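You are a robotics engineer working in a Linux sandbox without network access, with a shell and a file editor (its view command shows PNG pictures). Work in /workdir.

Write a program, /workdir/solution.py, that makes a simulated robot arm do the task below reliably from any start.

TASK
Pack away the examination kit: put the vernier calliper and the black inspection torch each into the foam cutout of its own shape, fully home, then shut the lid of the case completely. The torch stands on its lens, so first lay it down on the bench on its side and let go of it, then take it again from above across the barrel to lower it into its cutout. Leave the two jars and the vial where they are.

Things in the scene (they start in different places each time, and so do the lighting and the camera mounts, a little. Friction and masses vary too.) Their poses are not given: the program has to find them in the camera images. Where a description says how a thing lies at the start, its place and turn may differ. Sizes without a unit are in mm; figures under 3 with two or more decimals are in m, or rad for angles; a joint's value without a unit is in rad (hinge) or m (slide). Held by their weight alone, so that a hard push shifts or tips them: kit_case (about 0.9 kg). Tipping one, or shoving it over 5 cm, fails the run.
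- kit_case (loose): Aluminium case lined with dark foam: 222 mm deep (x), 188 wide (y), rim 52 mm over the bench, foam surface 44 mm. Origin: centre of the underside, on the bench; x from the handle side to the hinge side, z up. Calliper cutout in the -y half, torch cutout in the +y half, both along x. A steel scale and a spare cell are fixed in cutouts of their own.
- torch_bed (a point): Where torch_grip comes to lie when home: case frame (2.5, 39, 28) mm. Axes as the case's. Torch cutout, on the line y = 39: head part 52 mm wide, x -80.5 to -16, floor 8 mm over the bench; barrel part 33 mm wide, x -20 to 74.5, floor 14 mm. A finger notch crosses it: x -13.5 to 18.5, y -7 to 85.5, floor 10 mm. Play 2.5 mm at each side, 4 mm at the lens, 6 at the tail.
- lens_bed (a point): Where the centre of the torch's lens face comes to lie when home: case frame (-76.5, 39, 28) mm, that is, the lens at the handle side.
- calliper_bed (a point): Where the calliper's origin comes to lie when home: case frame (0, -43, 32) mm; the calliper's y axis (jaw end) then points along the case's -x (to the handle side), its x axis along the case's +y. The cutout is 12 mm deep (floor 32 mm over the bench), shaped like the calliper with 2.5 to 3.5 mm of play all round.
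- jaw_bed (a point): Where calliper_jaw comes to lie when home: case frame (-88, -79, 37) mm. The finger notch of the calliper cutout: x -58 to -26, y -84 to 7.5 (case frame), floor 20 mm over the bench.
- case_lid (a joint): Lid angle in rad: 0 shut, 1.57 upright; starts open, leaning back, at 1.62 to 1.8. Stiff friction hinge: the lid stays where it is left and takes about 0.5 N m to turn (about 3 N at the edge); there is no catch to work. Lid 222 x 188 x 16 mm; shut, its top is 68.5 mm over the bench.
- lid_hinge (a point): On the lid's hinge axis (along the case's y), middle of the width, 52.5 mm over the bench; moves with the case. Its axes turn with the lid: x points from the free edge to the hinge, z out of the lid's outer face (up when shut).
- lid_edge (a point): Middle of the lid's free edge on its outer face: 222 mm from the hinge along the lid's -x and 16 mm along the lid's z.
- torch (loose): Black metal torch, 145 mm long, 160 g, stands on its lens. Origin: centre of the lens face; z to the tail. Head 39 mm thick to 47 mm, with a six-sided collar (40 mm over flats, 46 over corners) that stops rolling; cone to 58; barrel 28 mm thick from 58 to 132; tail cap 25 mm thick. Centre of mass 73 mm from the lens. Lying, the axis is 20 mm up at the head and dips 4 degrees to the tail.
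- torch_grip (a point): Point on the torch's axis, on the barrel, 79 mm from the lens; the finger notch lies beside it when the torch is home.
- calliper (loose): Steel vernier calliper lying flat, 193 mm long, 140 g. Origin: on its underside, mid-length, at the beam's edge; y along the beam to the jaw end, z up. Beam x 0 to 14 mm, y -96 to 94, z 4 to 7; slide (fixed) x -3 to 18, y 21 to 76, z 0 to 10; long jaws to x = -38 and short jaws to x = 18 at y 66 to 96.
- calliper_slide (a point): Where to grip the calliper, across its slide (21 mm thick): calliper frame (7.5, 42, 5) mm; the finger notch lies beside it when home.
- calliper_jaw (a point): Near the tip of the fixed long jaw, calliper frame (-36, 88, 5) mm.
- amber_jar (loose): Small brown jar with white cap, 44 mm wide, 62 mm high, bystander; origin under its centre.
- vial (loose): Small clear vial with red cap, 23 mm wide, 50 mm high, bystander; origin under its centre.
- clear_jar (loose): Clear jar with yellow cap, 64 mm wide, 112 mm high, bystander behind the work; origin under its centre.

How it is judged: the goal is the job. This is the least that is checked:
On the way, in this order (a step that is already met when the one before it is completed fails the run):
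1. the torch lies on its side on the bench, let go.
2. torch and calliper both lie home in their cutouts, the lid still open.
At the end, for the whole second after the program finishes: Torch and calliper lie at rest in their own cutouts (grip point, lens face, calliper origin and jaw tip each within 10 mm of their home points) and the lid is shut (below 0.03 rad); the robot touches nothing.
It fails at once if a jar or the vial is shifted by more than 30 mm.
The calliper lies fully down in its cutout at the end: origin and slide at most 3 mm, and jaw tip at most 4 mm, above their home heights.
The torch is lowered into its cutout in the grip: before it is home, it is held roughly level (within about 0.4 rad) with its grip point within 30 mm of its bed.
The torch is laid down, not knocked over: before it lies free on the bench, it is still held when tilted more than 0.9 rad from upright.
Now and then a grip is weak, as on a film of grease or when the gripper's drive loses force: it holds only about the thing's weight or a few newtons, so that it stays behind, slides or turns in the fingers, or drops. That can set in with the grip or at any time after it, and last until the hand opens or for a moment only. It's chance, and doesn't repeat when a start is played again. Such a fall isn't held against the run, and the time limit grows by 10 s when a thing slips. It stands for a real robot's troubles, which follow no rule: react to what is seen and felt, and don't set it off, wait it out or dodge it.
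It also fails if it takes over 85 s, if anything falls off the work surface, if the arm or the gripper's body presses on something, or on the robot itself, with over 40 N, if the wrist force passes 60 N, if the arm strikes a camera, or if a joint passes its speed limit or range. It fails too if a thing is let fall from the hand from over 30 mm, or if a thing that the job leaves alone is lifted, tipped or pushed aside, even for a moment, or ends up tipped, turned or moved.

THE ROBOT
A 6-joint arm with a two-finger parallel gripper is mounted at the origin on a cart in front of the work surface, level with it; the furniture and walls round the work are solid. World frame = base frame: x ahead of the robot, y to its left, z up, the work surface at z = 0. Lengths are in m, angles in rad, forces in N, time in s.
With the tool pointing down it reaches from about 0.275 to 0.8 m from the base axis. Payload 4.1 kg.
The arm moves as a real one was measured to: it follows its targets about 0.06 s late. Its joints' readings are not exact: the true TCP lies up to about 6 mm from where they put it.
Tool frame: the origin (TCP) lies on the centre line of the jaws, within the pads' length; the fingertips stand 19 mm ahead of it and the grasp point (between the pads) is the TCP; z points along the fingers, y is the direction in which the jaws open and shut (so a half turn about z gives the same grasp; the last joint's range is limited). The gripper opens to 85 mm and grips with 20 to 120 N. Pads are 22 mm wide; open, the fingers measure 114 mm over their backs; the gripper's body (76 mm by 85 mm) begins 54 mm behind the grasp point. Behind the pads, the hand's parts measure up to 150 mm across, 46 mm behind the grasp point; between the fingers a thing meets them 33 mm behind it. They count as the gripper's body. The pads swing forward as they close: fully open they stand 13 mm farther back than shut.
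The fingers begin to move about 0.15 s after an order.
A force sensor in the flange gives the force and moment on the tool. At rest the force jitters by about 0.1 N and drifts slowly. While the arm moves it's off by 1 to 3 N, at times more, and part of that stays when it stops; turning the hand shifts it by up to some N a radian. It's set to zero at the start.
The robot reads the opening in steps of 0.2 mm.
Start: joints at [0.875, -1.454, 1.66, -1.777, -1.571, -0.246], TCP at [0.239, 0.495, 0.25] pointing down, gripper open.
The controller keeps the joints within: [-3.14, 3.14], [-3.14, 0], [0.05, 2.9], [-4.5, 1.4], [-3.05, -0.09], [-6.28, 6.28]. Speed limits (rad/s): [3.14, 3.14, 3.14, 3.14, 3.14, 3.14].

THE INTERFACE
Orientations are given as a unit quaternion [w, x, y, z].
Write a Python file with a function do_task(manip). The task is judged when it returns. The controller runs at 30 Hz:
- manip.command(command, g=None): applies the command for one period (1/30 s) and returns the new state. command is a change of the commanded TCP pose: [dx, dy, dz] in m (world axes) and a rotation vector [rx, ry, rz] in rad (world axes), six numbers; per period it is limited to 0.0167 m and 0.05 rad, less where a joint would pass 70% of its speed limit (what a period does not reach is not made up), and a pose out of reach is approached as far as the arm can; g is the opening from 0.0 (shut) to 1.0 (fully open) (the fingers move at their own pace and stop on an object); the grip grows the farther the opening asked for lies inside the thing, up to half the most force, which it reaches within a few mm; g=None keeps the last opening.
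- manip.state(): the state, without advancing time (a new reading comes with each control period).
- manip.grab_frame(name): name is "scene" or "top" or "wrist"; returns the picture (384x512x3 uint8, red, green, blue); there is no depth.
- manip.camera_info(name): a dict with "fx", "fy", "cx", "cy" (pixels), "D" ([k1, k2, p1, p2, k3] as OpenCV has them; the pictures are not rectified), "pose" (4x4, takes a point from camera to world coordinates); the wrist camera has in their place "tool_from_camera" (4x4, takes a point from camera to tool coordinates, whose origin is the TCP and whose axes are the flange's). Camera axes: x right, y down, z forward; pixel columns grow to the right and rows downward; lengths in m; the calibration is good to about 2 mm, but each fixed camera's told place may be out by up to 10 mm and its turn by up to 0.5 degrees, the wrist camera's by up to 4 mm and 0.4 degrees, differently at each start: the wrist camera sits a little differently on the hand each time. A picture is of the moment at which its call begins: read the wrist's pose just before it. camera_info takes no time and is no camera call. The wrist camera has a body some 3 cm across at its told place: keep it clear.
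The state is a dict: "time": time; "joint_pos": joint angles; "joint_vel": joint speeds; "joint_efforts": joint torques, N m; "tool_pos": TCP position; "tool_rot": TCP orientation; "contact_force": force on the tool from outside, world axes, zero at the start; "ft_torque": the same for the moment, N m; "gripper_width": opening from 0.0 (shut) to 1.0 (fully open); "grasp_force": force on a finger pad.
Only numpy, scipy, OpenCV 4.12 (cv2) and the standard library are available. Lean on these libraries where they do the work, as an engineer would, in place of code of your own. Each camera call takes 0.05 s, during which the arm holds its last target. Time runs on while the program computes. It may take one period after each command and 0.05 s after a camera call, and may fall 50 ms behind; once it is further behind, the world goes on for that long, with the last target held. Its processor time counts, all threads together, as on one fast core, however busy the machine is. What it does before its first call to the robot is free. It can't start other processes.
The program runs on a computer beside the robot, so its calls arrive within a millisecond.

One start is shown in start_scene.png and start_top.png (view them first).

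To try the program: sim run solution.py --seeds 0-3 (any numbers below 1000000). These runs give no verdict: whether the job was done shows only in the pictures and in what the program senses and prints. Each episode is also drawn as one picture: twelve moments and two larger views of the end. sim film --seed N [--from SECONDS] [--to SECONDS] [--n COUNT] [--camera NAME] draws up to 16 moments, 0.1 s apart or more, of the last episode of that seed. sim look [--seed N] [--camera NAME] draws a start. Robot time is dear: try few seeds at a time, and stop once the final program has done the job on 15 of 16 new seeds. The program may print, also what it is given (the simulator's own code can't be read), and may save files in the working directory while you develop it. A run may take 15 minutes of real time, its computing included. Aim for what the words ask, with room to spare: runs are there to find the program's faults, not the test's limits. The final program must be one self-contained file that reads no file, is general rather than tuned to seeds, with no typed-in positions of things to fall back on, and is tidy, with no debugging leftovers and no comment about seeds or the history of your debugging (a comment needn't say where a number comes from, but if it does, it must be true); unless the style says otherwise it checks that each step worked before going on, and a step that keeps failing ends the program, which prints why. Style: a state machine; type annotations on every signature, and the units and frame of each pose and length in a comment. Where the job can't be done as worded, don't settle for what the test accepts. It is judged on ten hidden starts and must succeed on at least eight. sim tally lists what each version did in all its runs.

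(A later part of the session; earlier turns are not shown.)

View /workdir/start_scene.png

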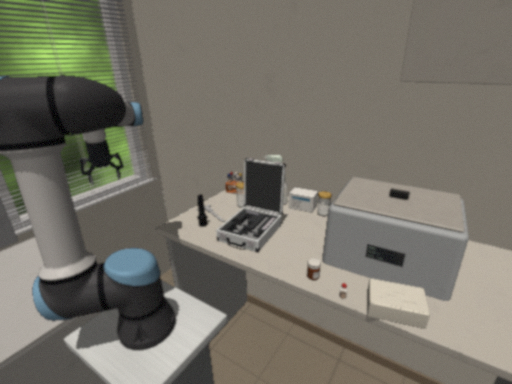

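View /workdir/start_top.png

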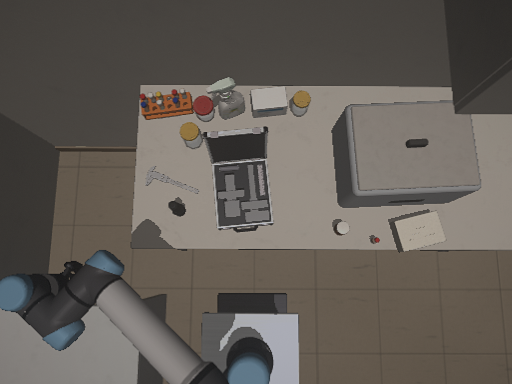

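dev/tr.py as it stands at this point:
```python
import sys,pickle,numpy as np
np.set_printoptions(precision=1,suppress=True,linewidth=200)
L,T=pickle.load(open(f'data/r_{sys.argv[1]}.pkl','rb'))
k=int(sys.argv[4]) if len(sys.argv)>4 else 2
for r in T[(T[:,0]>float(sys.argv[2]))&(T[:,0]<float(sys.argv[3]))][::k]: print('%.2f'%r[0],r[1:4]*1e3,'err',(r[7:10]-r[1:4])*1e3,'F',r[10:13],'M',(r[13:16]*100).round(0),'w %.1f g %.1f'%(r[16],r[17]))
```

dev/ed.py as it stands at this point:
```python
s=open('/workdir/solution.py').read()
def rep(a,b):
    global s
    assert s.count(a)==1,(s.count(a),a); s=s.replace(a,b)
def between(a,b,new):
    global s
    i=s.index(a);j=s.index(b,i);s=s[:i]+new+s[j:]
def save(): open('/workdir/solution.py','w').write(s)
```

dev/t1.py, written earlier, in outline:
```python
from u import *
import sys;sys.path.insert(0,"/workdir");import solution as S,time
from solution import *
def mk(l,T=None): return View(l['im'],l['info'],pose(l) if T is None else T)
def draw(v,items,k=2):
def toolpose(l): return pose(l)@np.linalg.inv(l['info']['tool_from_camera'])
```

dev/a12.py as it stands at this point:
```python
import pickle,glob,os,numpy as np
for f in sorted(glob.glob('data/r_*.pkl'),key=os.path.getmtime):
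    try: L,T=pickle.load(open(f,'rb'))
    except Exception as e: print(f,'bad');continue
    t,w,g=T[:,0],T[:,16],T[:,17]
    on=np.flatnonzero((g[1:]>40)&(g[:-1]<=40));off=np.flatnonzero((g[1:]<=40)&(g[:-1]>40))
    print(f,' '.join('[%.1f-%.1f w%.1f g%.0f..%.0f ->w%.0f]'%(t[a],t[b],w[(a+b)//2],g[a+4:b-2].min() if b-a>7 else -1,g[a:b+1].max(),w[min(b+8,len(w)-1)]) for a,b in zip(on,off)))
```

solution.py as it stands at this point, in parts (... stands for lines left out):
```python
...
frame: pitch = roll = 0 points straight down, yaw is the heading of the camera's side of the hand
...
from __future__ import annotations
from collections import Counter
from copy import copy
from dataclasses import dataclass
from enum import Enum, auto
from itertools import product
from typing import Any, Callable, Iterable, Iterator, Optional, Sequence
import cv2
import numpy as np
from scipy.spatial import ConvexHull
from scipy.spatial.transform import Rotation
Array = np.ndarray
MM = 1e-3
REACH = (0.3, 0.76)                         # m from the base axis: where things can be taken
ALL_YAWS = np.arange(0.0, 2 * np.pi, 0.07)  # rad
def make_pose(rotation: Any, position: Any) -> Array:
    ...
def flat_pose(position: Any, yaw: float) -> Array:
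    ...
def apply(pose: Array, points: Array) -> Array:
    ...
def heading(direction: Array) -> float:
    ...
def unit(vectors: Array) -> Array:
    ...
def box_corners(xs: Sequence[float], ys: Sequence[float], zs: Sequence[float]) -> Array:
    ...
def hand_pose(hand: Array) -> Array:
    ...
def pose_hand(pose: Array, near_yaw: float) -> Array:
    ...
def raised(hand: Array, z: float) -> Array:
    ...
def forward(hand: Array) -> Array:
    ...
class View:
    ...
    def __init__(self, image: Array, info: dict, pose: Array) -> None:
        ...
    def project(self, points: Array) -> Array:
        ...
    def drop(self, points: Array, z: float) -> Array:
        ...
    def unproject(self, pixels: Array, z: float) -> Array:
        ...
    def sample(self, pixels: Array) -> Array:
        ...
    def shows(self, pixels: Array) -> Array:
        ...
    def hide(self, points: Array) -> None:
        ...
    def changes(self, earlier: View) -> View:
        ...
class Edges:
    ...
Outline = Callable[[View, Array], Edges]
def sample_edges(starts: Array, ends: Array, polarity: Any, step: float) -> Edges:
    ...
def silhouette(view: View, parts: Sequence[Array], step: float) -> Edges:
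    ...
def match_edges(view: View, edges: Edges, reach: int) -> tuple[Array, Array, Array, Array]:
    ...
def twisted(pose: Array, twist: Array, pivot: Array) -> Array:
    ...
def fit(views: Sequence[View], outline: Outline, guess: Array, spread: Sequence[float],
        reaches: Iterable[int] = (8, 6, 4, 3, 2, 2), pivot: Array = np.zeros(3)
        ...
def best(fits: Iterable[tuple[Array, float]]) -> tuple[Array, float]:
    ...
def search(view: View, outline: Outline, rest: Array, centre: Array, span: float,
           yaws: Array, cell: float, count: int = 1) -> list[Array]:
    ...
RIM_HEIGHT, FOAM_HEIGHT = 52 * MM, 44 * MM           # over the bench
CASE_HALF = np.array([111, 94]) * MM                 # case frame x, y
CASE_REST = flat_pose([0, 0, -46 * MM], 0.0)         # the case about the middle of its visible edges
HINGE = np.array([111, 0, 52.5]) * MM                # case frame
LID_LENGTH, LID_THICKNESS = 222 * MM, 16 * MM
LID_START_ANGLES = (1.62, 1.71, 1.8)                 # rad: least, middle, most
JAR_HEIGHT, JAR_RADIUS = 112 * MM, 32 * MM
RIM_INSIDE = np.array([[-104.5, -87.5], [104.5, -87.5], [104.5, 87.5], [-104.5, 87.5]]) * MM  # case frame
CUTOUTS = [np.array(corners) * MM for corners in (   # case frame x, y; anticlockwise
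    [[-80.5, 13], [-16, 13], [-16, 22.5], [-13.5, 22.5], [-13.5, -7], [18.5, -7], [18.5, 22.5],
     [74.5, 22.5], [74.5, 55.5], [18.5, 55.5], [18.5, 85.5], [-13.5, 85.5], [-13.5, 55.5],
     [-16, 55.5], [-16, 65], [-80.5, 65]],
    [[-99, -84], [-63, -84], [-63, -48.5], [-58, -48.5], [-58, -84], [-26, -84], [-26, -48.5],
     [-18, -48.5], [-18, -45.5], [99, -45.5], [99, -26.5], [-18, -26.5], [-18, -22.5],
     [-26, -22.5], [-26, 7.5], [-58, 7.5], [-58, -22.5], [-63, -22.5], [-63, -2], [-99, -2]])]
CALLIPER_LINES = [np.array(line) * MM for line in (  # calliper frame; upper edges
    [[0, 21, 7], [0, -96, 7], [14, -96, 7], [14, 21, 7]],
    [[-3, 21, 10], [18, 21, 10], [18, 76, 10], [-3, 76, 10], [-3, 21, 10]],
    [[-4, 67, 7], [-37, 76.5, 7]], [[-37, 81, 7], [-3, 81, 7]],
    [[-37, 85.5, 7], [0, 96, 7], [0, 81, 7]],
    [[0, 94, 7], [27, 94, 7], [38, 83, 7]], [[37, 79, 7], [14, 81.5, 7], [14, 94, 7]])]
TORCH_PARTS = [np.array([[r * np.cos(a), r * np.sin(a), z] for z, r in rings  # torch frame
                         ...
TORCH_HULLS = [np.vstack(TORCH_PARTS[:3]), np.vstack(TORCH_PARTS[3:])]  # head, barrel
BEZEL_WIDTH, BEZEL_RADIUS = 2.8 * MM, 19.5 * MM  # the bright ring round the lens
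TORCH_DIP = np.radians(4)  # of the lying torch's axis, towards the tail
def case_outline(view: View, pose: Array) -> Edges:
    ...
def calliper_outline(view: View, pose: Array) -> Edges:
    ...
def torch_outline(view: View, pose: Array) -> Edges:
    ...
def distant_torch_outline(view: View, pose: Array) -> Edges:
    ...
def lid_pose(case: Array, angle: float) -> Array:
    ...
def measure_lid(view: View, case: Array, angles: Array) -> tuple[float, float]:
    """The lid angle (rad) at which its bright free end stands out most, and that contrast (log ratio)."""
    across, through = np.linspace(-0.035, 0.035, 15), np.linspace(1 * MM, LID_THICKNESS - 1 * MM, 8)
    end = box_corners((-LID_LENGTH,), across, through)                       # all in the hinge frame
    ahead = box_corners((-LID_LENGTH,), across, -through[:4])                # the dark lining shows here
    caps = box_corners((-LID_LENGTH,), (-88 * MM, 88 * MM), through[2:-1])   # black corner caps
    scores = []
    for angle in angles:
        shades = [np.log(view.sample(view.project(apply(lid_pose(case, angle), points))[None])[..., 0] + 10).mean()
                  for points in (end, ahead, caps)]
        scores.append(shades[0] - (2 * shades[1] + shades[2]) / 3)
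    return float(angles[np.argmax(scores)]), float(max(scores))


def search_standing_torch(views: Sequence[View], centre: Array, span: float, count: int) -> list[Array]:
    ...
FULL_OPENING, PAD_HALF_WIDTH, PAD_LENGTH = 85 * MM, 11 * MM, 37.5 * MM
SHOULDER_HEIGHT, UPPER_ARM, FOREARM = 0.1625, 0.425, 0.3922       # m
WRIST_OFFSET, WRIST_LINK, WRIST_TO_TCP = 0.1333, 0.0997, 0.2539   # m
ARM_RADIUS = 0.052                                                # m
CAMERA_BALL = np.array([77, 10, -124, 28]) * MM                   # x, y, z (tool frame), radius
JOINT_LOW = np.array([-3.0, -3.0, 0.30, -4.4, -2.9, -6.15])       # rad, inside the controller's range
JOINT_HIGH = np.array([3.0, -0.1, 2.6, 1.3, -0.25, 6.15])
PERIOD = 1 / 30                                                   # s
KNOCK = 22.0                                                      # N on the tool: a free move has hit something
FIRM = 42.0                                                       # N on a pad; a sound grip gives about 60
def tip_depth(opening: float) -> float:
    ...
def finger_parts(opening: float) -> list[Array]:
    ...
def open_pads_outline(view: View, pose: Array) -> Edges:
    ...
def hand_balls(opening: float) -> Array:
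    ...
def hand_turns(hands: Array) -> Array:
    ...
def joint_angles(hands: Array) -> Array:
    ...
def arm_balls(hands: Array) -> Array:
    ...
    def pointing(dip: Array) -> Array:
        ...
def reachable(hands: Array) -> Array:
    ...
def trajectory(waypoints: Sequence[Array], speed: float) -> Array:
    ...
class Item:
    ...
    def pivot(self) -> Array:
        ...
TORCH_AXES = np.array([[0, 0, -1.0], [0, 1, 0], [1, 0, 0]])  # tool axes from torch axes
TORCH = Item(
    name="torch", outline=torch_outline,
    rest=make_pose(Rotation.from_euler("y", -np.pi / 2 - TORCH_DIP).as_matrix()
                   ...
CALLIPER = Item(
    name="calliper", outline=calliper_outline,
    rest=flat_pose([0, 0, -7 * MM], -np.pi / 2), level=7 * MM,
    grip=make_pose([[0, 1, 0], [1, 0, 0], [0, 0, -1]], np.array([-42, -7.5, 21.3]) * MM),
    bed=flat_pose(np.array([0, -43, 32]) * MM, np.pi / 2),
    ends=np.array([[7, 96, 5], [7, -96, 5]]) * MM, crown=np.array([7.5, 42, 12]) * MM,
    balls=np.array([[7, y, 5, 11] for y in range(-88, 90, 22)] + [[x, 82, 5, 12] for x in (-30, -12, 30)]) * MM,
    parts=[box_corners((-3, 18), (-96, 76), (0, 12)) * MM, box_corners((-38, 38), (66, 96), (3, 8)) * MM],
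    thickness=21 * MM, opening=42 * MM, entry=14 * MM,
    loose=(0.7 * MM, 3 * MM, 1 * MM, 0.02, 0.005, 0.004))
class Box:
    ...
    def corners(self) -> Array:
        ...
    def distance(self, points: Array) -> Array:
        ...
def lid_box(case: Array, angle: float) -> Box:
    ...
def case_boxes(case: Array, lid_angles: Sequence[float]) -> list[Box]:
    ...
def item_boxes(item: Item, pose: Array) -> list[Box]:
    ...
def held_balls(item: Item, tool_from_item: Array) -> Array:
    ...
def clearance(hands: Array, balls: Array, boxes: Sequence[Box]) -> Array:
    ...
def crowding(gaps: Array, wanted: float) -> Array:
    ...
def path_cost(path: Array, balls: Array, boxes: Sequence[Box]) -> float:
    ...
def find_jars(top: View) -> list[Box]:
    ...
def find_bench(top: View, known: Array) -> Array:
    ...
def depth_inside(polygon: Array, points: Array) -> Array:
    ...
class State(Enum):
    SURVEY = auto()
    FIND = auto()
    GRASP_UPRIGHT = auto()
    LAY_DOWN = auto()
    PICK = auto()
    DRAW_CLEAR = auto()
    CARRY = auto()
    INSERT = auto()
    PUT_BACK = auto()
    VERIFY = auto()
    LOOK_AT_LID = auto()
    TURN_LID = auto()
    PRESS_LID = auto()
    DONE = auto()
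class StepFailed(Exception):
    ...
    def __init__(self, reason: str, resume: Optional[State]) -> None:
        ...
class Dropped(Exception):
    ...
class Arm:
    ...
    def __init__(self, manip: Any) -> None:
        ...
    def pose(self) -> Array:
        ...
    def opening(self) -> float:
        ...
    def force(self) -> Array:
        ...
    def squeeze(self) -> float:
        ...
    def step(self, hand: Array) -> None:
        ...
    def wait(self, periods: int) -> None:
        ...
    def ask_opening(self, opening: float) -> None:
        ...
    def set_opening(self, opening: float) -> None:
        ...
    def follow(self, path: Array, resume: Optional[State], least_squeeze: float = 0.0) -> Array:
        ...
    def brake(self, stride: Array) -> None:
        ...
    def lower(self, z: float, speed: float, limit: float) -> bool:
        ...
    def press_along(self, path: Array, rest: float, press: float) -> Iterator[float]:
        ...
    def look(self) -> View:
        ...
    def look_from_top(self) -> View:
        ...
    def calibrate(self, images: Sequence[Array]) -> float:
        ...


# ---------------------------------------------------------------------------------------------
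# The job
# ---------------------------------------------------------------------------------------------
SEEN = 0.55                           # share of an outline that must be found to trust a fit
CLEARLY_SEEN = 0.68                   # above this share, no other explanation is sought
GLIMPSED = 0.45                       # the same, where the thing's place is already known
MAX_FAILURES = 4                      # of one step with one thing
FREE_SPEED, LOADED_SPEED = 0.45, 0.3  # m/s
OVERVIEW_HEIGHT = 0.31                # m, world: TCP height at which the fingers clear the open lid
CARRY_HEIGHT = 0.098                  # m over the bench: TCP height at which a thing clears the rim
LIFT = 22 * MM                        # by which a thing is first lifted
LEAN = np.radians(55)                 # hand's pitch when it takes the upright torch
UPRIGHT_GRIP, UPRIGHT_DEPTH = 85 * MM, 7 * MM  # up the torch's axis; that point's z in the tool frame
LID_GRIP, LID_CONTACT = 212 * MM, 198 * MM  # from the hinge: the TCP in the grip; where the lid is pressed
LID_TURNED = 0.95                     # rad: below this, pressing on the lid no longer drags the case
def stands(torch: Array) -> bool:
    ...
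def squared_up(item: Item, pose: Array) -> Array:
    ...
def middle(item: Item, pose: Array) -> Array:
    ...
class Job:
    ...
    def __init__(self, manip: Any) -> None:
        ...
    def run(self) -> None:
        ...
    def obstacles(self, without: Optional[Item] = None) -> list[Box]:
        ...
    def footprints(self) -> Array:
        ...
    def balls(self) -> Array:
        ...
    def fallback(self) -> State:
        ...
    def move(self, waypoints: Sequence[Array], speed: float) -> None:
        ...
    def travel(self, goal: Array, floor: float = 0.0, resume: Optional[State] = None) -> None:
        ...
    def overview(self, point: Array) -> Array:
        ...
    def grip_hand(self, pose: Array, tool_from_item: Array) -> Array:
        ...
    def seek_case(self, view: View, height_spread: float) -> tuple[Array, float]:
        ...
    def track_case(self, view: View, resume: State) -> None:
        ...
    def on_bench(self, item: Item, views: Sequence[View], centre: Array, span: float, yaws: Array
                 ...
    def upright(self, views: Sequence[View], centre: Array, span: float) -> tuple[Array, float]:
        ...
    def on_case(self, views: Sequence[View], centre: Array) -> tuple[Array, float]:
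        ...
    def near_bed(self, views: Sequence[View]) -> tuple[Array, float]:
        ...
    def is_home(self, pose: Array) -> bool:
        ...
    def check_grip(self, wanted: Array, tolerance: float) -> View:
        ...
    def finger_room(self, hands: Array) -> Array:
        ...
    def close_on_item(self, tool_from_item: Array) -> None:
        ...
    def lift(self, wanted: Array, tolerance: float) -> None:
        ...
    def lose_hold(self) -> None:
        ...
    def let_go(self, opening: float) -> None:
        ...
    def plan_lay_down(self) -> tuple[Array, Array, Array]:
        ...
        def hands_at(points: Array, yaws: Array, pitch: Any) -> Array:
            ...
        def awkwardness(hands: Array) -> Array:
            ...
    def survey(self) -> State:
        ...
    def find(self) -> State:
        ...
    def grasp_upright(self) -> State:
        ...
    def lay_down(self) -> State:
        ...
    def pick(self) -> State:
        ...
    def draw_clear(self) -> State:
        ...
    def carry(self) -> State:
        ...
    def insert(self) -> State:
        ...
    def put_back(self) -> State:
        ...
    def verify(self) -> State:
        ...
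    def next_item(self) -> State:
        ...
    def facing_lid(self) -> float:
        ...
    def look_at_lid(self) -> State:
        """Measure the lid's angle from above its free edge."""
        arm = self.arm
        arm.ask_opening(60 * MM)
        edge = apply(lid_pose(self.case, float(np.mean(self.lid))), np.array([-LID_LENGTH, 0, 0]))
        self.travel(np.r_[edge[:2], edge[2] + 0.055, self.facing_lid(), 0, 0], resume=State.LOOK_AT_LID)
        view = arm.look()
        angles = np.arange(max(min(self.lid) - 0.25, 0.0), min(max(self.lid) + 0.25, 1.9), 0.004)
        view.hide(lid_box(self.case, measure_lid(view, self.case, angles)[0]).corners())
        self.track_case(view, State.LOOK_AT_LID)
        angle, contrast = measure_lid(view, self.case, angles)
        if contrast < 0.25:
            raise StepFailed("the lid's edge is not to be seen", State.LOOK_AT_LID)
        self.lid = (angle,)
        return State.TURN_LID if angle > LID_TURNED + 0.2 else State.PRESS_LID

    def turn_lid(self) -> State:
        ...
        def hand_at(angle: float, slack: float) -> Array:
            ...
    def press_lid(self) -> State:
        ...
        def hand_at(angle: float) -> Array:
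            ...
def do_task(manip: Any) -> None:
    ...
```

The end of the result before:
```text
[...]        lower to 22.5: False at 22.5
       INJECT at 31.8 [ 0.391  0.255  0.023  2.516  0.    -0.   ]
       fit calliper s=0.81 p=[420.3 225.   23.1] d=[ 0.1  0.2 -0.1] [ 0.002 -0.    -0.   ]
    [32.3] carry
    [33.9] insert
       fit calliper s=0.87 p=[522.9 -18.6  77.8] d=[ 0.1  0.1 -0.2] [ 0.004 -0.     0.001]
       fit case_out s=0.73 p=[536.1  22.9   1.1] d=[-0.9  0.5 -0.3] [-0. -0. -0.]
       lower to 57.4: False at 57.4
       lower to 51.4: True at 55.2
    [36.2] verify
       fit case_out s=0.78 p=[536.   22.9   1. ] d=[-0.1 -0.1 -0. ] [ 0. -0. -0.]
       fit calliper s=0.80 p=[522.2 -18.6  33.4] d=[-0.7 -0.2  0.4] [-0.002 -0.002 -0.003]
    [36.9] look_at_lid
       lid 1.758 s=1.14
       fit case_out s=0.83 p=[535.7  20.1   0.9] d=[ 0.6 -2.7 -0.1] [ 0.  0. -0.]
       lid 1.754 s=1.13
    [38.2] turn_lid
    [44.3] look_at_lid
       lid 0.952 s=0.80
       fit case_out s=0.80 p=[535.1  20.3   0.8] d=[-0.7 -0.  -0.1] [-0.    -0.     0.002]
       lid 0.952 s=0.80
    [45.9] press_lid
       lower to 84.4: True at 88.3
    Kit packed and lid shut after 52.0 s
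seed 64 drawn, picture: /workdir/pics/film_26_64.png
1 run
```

```bash
cd /workdir && sed -n '/4.0\] grasp/,/23.1\] carry/p' o64.txt; python3 dev/tr.py 37437 13.5 20 6; python3 dev/show.py 37437 6 14; cp m.png m2.png;  python3 dev/show.py 11105 41 50; cat dev/show.py
```

View /workdir/m2.png

View /workdir/m.png

```text
    [4.0] grasp_upright
       fit torch_ou s=0.60 p=[524.5 329.2   1.1] d=[-0.3 -3.3 -0. ] [-0.  0. -0.]
       fit torch_ou s=0.60 p=[524.8 328.9   1. ] d=[-0.1  0.5 -0. ] [-0.  0. -0.]
       INJECT at 7.7 [0.52  0.333 0.09  2.5   0.96  0.   ]
       fit torch_ou s=0.36 p=[522.2 330.7  21. ] d=[-2.9 -0.3 -2.3] [-0.001  0.026 -0.   ]
       fit torch_ou s=0.74 p=[524.  328.5   0.7] d=[-0.9  0.1 -0.2] [-0.     0.008  0.   ]
    8.2 s, GRASP_UPRIGHT: the torch slipped in the fingers
    [8.2] put_back
       lower to 90.9: False at 90.9
    [11.2] grasp_upright
       fit torch_ou s=0.59 p=[523.6 330.5   1.1] d=[-1.3 -2.  -0. ] [-0.  0.  0.]
       fit torch_ou s=0.58 p=[524.4 329.8   1.1] d=[-0.5  1.3 -0. ] [-0.  0.  0.]
       fit torch_ou s=0.64 p=[523.8 329.5  23.2] d=[ 0.8 -0.6  0.3] [-0.002 -0.007 -0.   ]
       fit torch_ou s=0.22 p=[521.  328.7  -2.5] d=[-3.9  0.3 -3.4] [0.    0.043 0.   ]
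    [13.8] lay_down
       lower to 35.8: False at 35.8
       lower to 22.8: True at 29.2
    [20.0] pick
       fit torch_ou s=0.76 p=[448.9 333.9  23.5] d=[-0.3  0.  -2.2] [-0. -0. -0.]
       fit torch_ou s=0.42 p=[467.1 321.1  23.1] d=[ 0.1 -0.5 -1.6] [ 0. -0.  0.]
       lower to 25.5: False at 25.5
       fit torch_ou s=0.73 p=[449.3 333.5  45.4] d=[ 0.1 -0.1  0.6] [-0.    -0.007 -0.   ]
       fit torch_ou s=0.34 p=[448.4 334.5  22.6] d=[ 1.   0.2 -0.6] [ 0.    -0.013  0.   ]
    [23.1] carry
13.53 [519.  333.9 108. ] err [-0.1 -0.1 -4.7] F [-1.7 -0.2 -3.4] M [101. 134.  -1.] w 25.6 g 58.9
13.73 [519.  333.9 111.9] err [-0.   0.1  0.1] F [-1.2 -0.1 -3.3] M [104. 137.  -2.] w 25.6 g 58.9
13.98 [519.1 333.  112.6] err [-0.3  0.7 -0.9] F [-1.6  0.2 -4.5] M [112. 146.  -0.] w 25.6 g 58.9
14.18 [520.  324.9 115.6] err [-0.5  2.7 -1.5] F [-1.1  0.2 -2.6] M [ 82. 110.   1.] w 26.9 g 15.5
14.38 [520.2 322.6 116. ] err [ 0.4 -0.3  0.7] F [-1.4 -0.2 -2.6] M [72. 98. -2.] w 25.6 g 58.9
14.58 [520.7 319.3 115. ] err [-0.5  1.4 -0.2] F [-1.7 -0.  -2.6] M [73. 95. -2.] w 25.6 g 59.0
14.78 [521.4 314.1 112.3] err [-0.2  1.2  0.6] F [-0.7 -0.3 -2.3] M [50. 69.  1.] w 25.6 g 59.0
14.98 [522.1 309.4 108.6] err [-0.2  0.9  0.9] F [ 0.1 -1.1 -0.9] M [34. 47. -0.] w 25.6 g 59.0
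15.18 [522.7 305.4 104.3] err [-0.2  0.9  0.9] F [ 0.1 -0.2 -2.1] M [17. 28. -1.] w 25.6 g 59.0
15.38 [523.3 301.9  99.5] err [-0.2  0.7  1. ] F [ 0.3 -1.4 -1.8] M [ 7. 12. -2.] w 25.6 g 59.0
15.58 [523.8 298.5  94.5] err [-0.2  0.7  1.1] F [ 0.1 -1.3 -2. ] M [-4. -5.  1.] w 25.6 g 59.0
15.78 [524.2 295.6  89.3] err [-0.2  0.6  1.1] F [ 0.7 -1.  -2.2] M [-16. -19.  -0.] w 25.6 g 59.0
15.98 [524.7 292.7  84. ] err [-0.2  0.6  1.1] F [ 0.7 -1.3 -2. ] M [-25. -31.  -0.] w 25.6 g 59.0
16.18 [525.1 290.1  78.7] err [-0.1  0.5  1.2] F [-0.1 -1.6 -2.1] M [-34. -46.  -1.] w 25.6 g 59.0
16.38 [525.5 287.5  73.3] err [-0.1  0.6  1.2] F [ 0.1 -1.7 -1.7] M [-42. -59.  -1.] w 25.6 g 59.0
16.58 [525.9 285.   67.8] err [-0.1  0.6  1.2] F [ 0.8 -1.7 -1.6] M [-50. -69.   0.] w 25.6 g 59.0
16.78 [526.2 282.7  62.3] err [-0.1  0.5  1.2] F [ 0.8 -1.4 -2.2] M [-58. -79.   1.] w 25.6 g 59.0
16.98 [526.6 280.3  56.8] err [-0.1  0.5  1.2] F [ 1.1 -1.7 -1.4] M [-65. -92.  -1.] w 25.6 g 59.0
17.18 [526.8 278.4  52.3] err [-0.   0.2  0.6] F [ 1.3 -1.9 -2.4] M [ -75. -104.   -0.] w 25.6 g 59.0
17.38 [526.9 278.2  51.8] err [-0.  -0.1 -0.2] F [ 1.3 -1.5 -2. ] M [ -72. -101.   -2.] w 25.6 g 59.0
17.58 [526.9 278.2  48.5] err [-0.  -0.   0.9] F [ 0.9 -1.4 -2.3] M [ -74. -101.    1.] w 25.6 g 59.0
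17.78 [526.9 278.2  44.5] err [-0.  -0.   0.8] F [ 1.2 -1.9 -2. ] M [ -72. -100.   -2.] w 25.6 g 59.0
17.98 [526.9 278.2  40.5] err [-0.  -0.   0.9] F [ 1.1 -1.6 -1.8] M [ -73. -101.   -1.] w 25.6 g 59.0
18.18 [526.9 278.2  36.5] err [-0.  -0.   0.9] F [ 0.9 -2.  -2.8] M [ -70. -101.    2.] w 25.6 g 59.0
18.38 [526.9 278.2  34.2] err [-0.  -0.   0.4] F [ 1.5 -1.7 -2.1] M [ -72. -102.    0.] w 25.6 g 59.0
18.58 [526.9 278.2  32.2] err [-0.  -0.   0.4] F [ 1.2 -1.8 -2.5] M [ -74. -102.    0.] w 25.6 g 59.0
18.78 [526.9 278.2  30.2] err [-0.  -0.   0.4] F [ 1.  -1.7 -2.1] M [ -73. -101.    0.] w 25.6 g 59.0
18.98 [526.9 278.2  29.2] err [ 0.1 -0.1 -0.4] F [ 2.6 -3.3  1.4] M [-67. -68.  13.] w 25.6 g 59.1
19.18 [526.9 278.2  29.2] err [-0. -0.  0.] F [ 1.1 -1.8 -0.6] M [-55. -78.  -1.] w 31.5 g 0.0
19.38 [526.9 278.2  29.2] err [-0.  0.  0.] F [ 0.8 -1.7 -0.9] M [-56. -78.   1.] w 51.9 g 0.0
19.58 [526.9 278.2  34.9] err [-0.2 -0.  -3.9] F [ 1.3 -2.1 -2.6] M [-64. -89.  -0.] w 52.1 g 0.0
19.78 [526.9 278.2  66.7] err [ 0.1  0.  -5.6] F [ 1.8 -1.5  0.8] M [-49. -69.  -2.] w 52.1 g 0.0
19.98 [526.9 278.2  69.2] err [0.1 0.  0.2] F [ 1.2 -2.  -0.8] M [-59. -80.   1.] w 52.1 g 0.0
from t1 import *
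L,T=pickle.load(open(f'data/r_{sys.argv[1]}.pkl','rb'))
t0,t1=map(float,sys.argv[2:4]);o=[];seen={}
for l in L:
    if t0<=l['t']<=t1:
        k=(l['t'],l['name'])
        if k not in seen or l['s']>seen[k]['s']: seen[k]=l
for l in seen.values():
    K=l['K'];v=View(l['ims'][0],dict(fx=K[0,0],fy=K[1,1],cx=K[0,2],cy=K[1,2],D=l['D']),l['poses'][0])
    d=draw(v,[(getattr(S,l['name']),l['pose'])],2).copy();d=cv2.resize(d,None,fx=.65,fy=.65,interpolation=cv2.INTER_AREA)
    o.append(cv2.putText(d,'%.1f %s %.2f'%(l['t'],l['name'],l['s']),(5,20),0,.6,(0,255,0),2))
while len(o)%3:o.append(o[0]*0)
cv2.imwrite('m.png',np.vstack([np.hstack(o[i:i+3]) for i in range(0,len(o),3)]))
```

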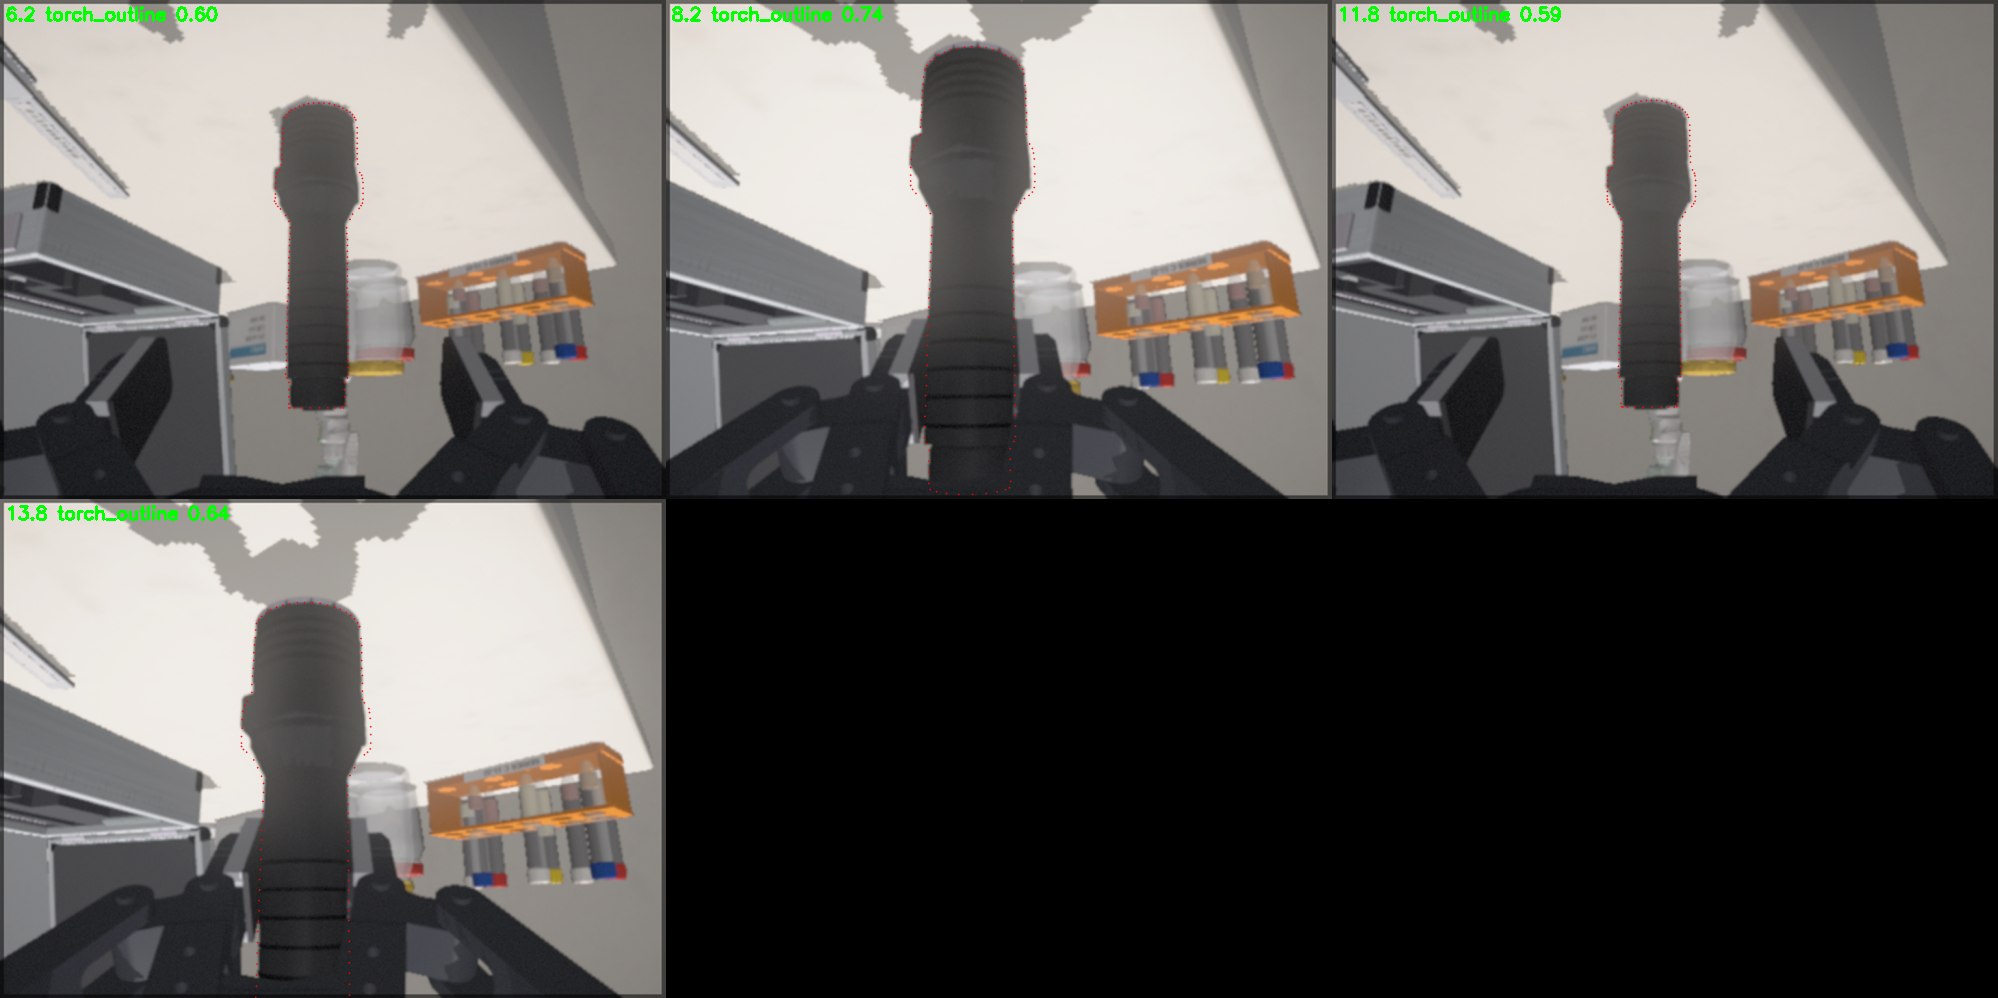

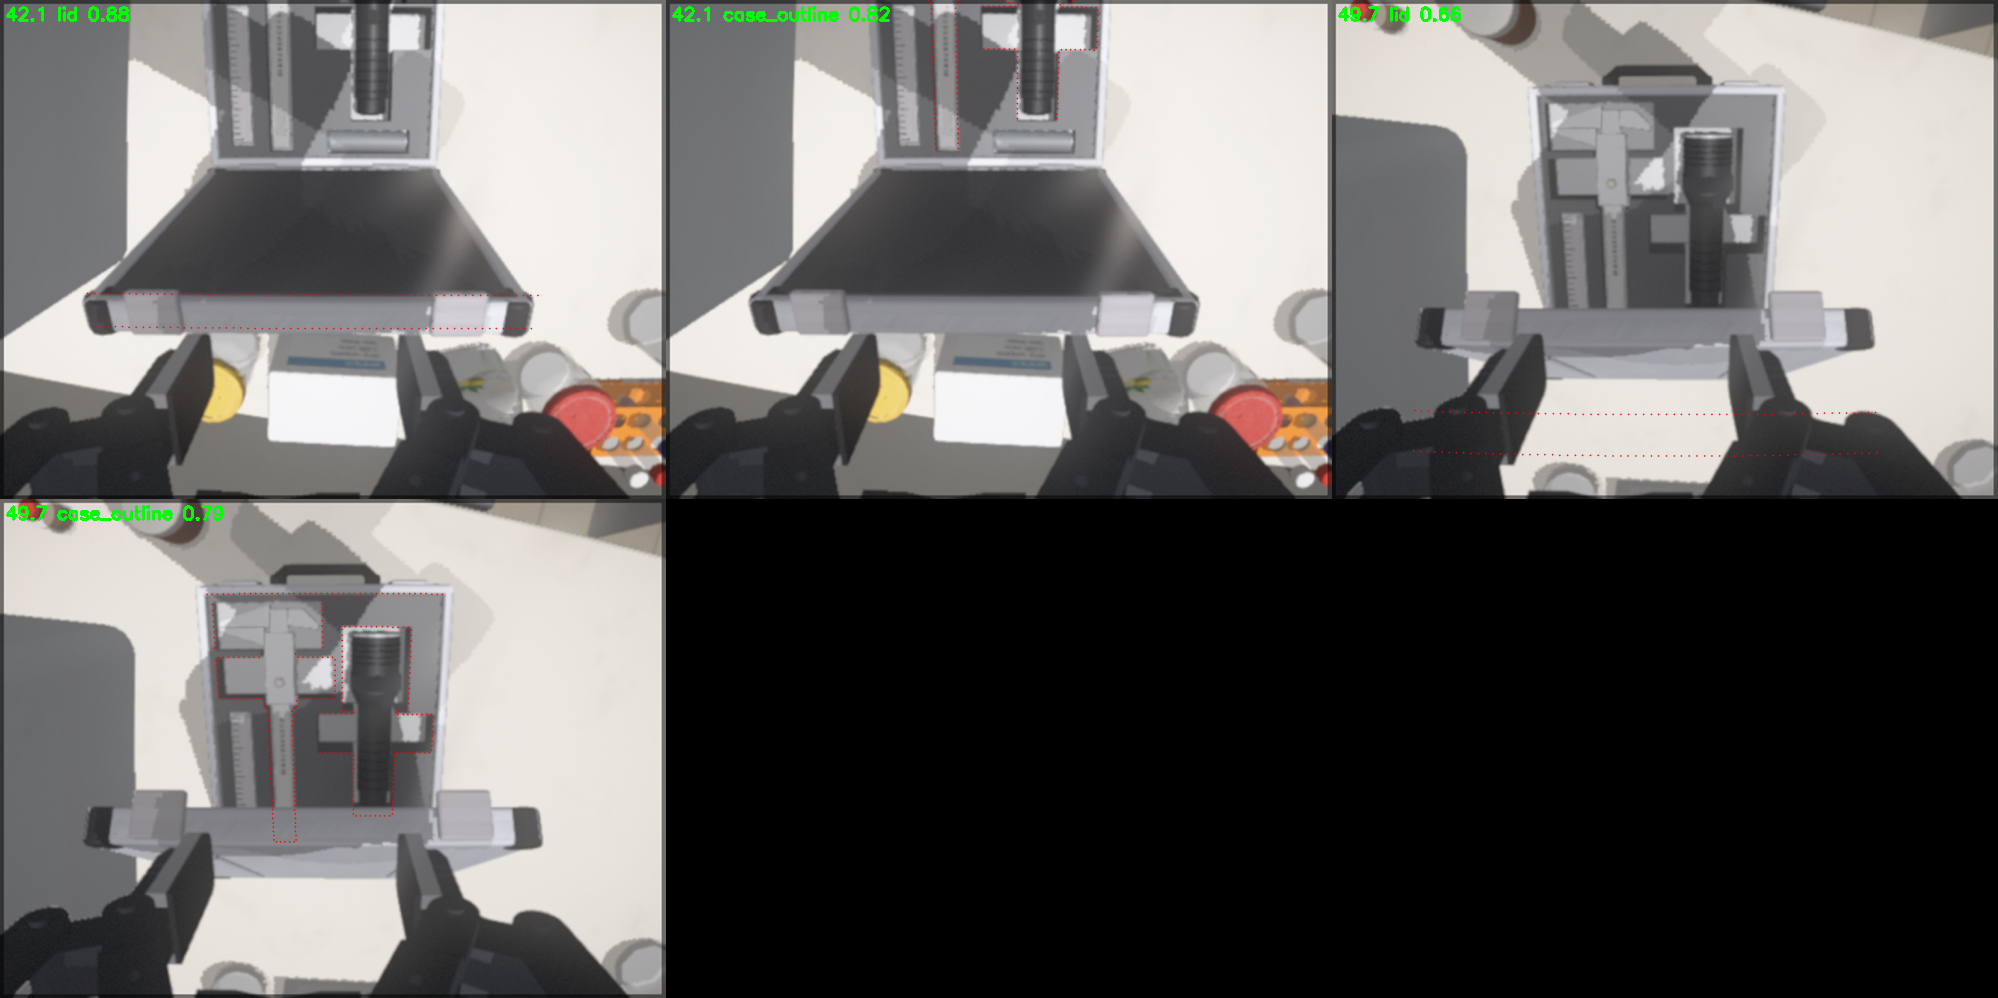

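```bash
cd /workdir && cat > dev/e.py <<'E'
from ed import *
between("    for angle in angles:\n        shades","    return float(angles[np.argmax",'''    for angle in angles:
        pixels = [view.project(apply(lid_pose(case, angle), points)) for points in (end, ahead, caps)]
        bright, lining, corner = (np.log(view.sample(p[None])[..., 0] + 10).mean() for p in pixels)
        scores.append((2 * (bright - lining) + (bright - corner) * view.shows(pixels[2]).mean()) / 3)
''')
rep('''        view.hide(lid_box(self.case, measure_lid(view, self.case, angles)[0]).corners())
        self.track_case(view, State.LOOK_AT_LID)
''','''        below = copy(view)
        below.hide(lid_box(self.case, measure_lid(view, self.case, angles)[0]).corners())
        self.track_case(below, State.LOOK_AT_LID)
''')
rep("GLIMPSED = 0.45 ","GLIMPSED = 0.4  ")
save()
E
python3 dev/e.py; cat > dev/a13.py <<'E'
from t1 import *
import os
for f in sorted(glob.glob('data/r_*.pkl'),key=os.path.getmtime):
    try: L,T=pickle.load(open(f,'rb'))
    except: continue
    seen=set()
    for l in L:
        if l['name']!='lid' or l['t'] in seen or 'case' not in l: continue
        seen.add(l['t'])
        K=l['K'];v=View(l['ims'][0],dict(fx=K[0,0],fy=K[1,1],cx=K[0,2],cy=K[1,2],D=l['D']),l['poses'][0]);v.free=l['free'][0]
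        a0=np.arctan2((np.linalg.inv(l['case'])@l['pose'])[0,2],(np.linalg.inv(l['case'])@l['pose'])[0,0])
        A=np.arange(1.37,1.9,.004) if a0>1.35 else np.arange(.7,1.2,.004)
        a,s=measure_lid(v,l['case'],A);b,s2=measure_lid(v,l['case'],A[abs(A-a)>.07])
        p=v.project(apply(lid_pose(l['case'],a),box_corners((-.222,),(-.088,.088),(.005,.013))))
        print(f,'%.3f -> %.3f %.2f  second %.3f %.2f'%(a0,a,s,b,s2),v.shows(p).mean())
E
python3 dev/a13.py
```

```text
data/r_17645.pkl 1.650 -> 1.650 1.19  second 1.798 0.40 1.0
data/r_17645.pkl 0.948 -> 0.948 1.36  second 1.084 0.21 1.0
data/r_84151.pkl 1.698 -> 1.698 1.27  second 1.770 0.06 1.0
data/r_84151.pkl 0.948 -> 0.948 1.17  second 1.084 0.20 1.0
data/r_325.pkl 1.754 -> 1.754 1.21  second 1.894 0.02 1.0
data/r_325.pkl 0.948 -> 0.948 0.93  second 1.032 0.26 1.0
data/r_1760.pkl 1.670 -> 1.670 1.41  second 1.846 0.24 1.0
data/r_1760.pkl 0.948 -> 0.948 0.98  second 1.044 0.16 1.0
data/r_99278.pkl 1.618 -> 1.618 1.52  second 1.702 0.50 1.0
data/r_99278.pkl 0.948 -> 0.948 0.87  second 1.052 0.29 1.0
data/r_16712.pkl 1.730 -> 1.730 1.38  second 1.386 0.14 1.0
data/r_16712.pkl 0.948 -> 0.948 1.09  second 1.076 0.37 1.0
data/r_11105.pkl 1.682 -> 1.682 0.88  second 1.870 0.44 1.0
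data/r_11105.pkl 0.952 -> 0.952 0.66  second 1.040 0.27 1.0
data/r_37437.pkl 1.758 -> 1.754 1.12  second 1.898 0.04 1.0
data/r_37437.pkl 0.952 -> 0.952 0.80  second 1.088 0.29 1.0
```

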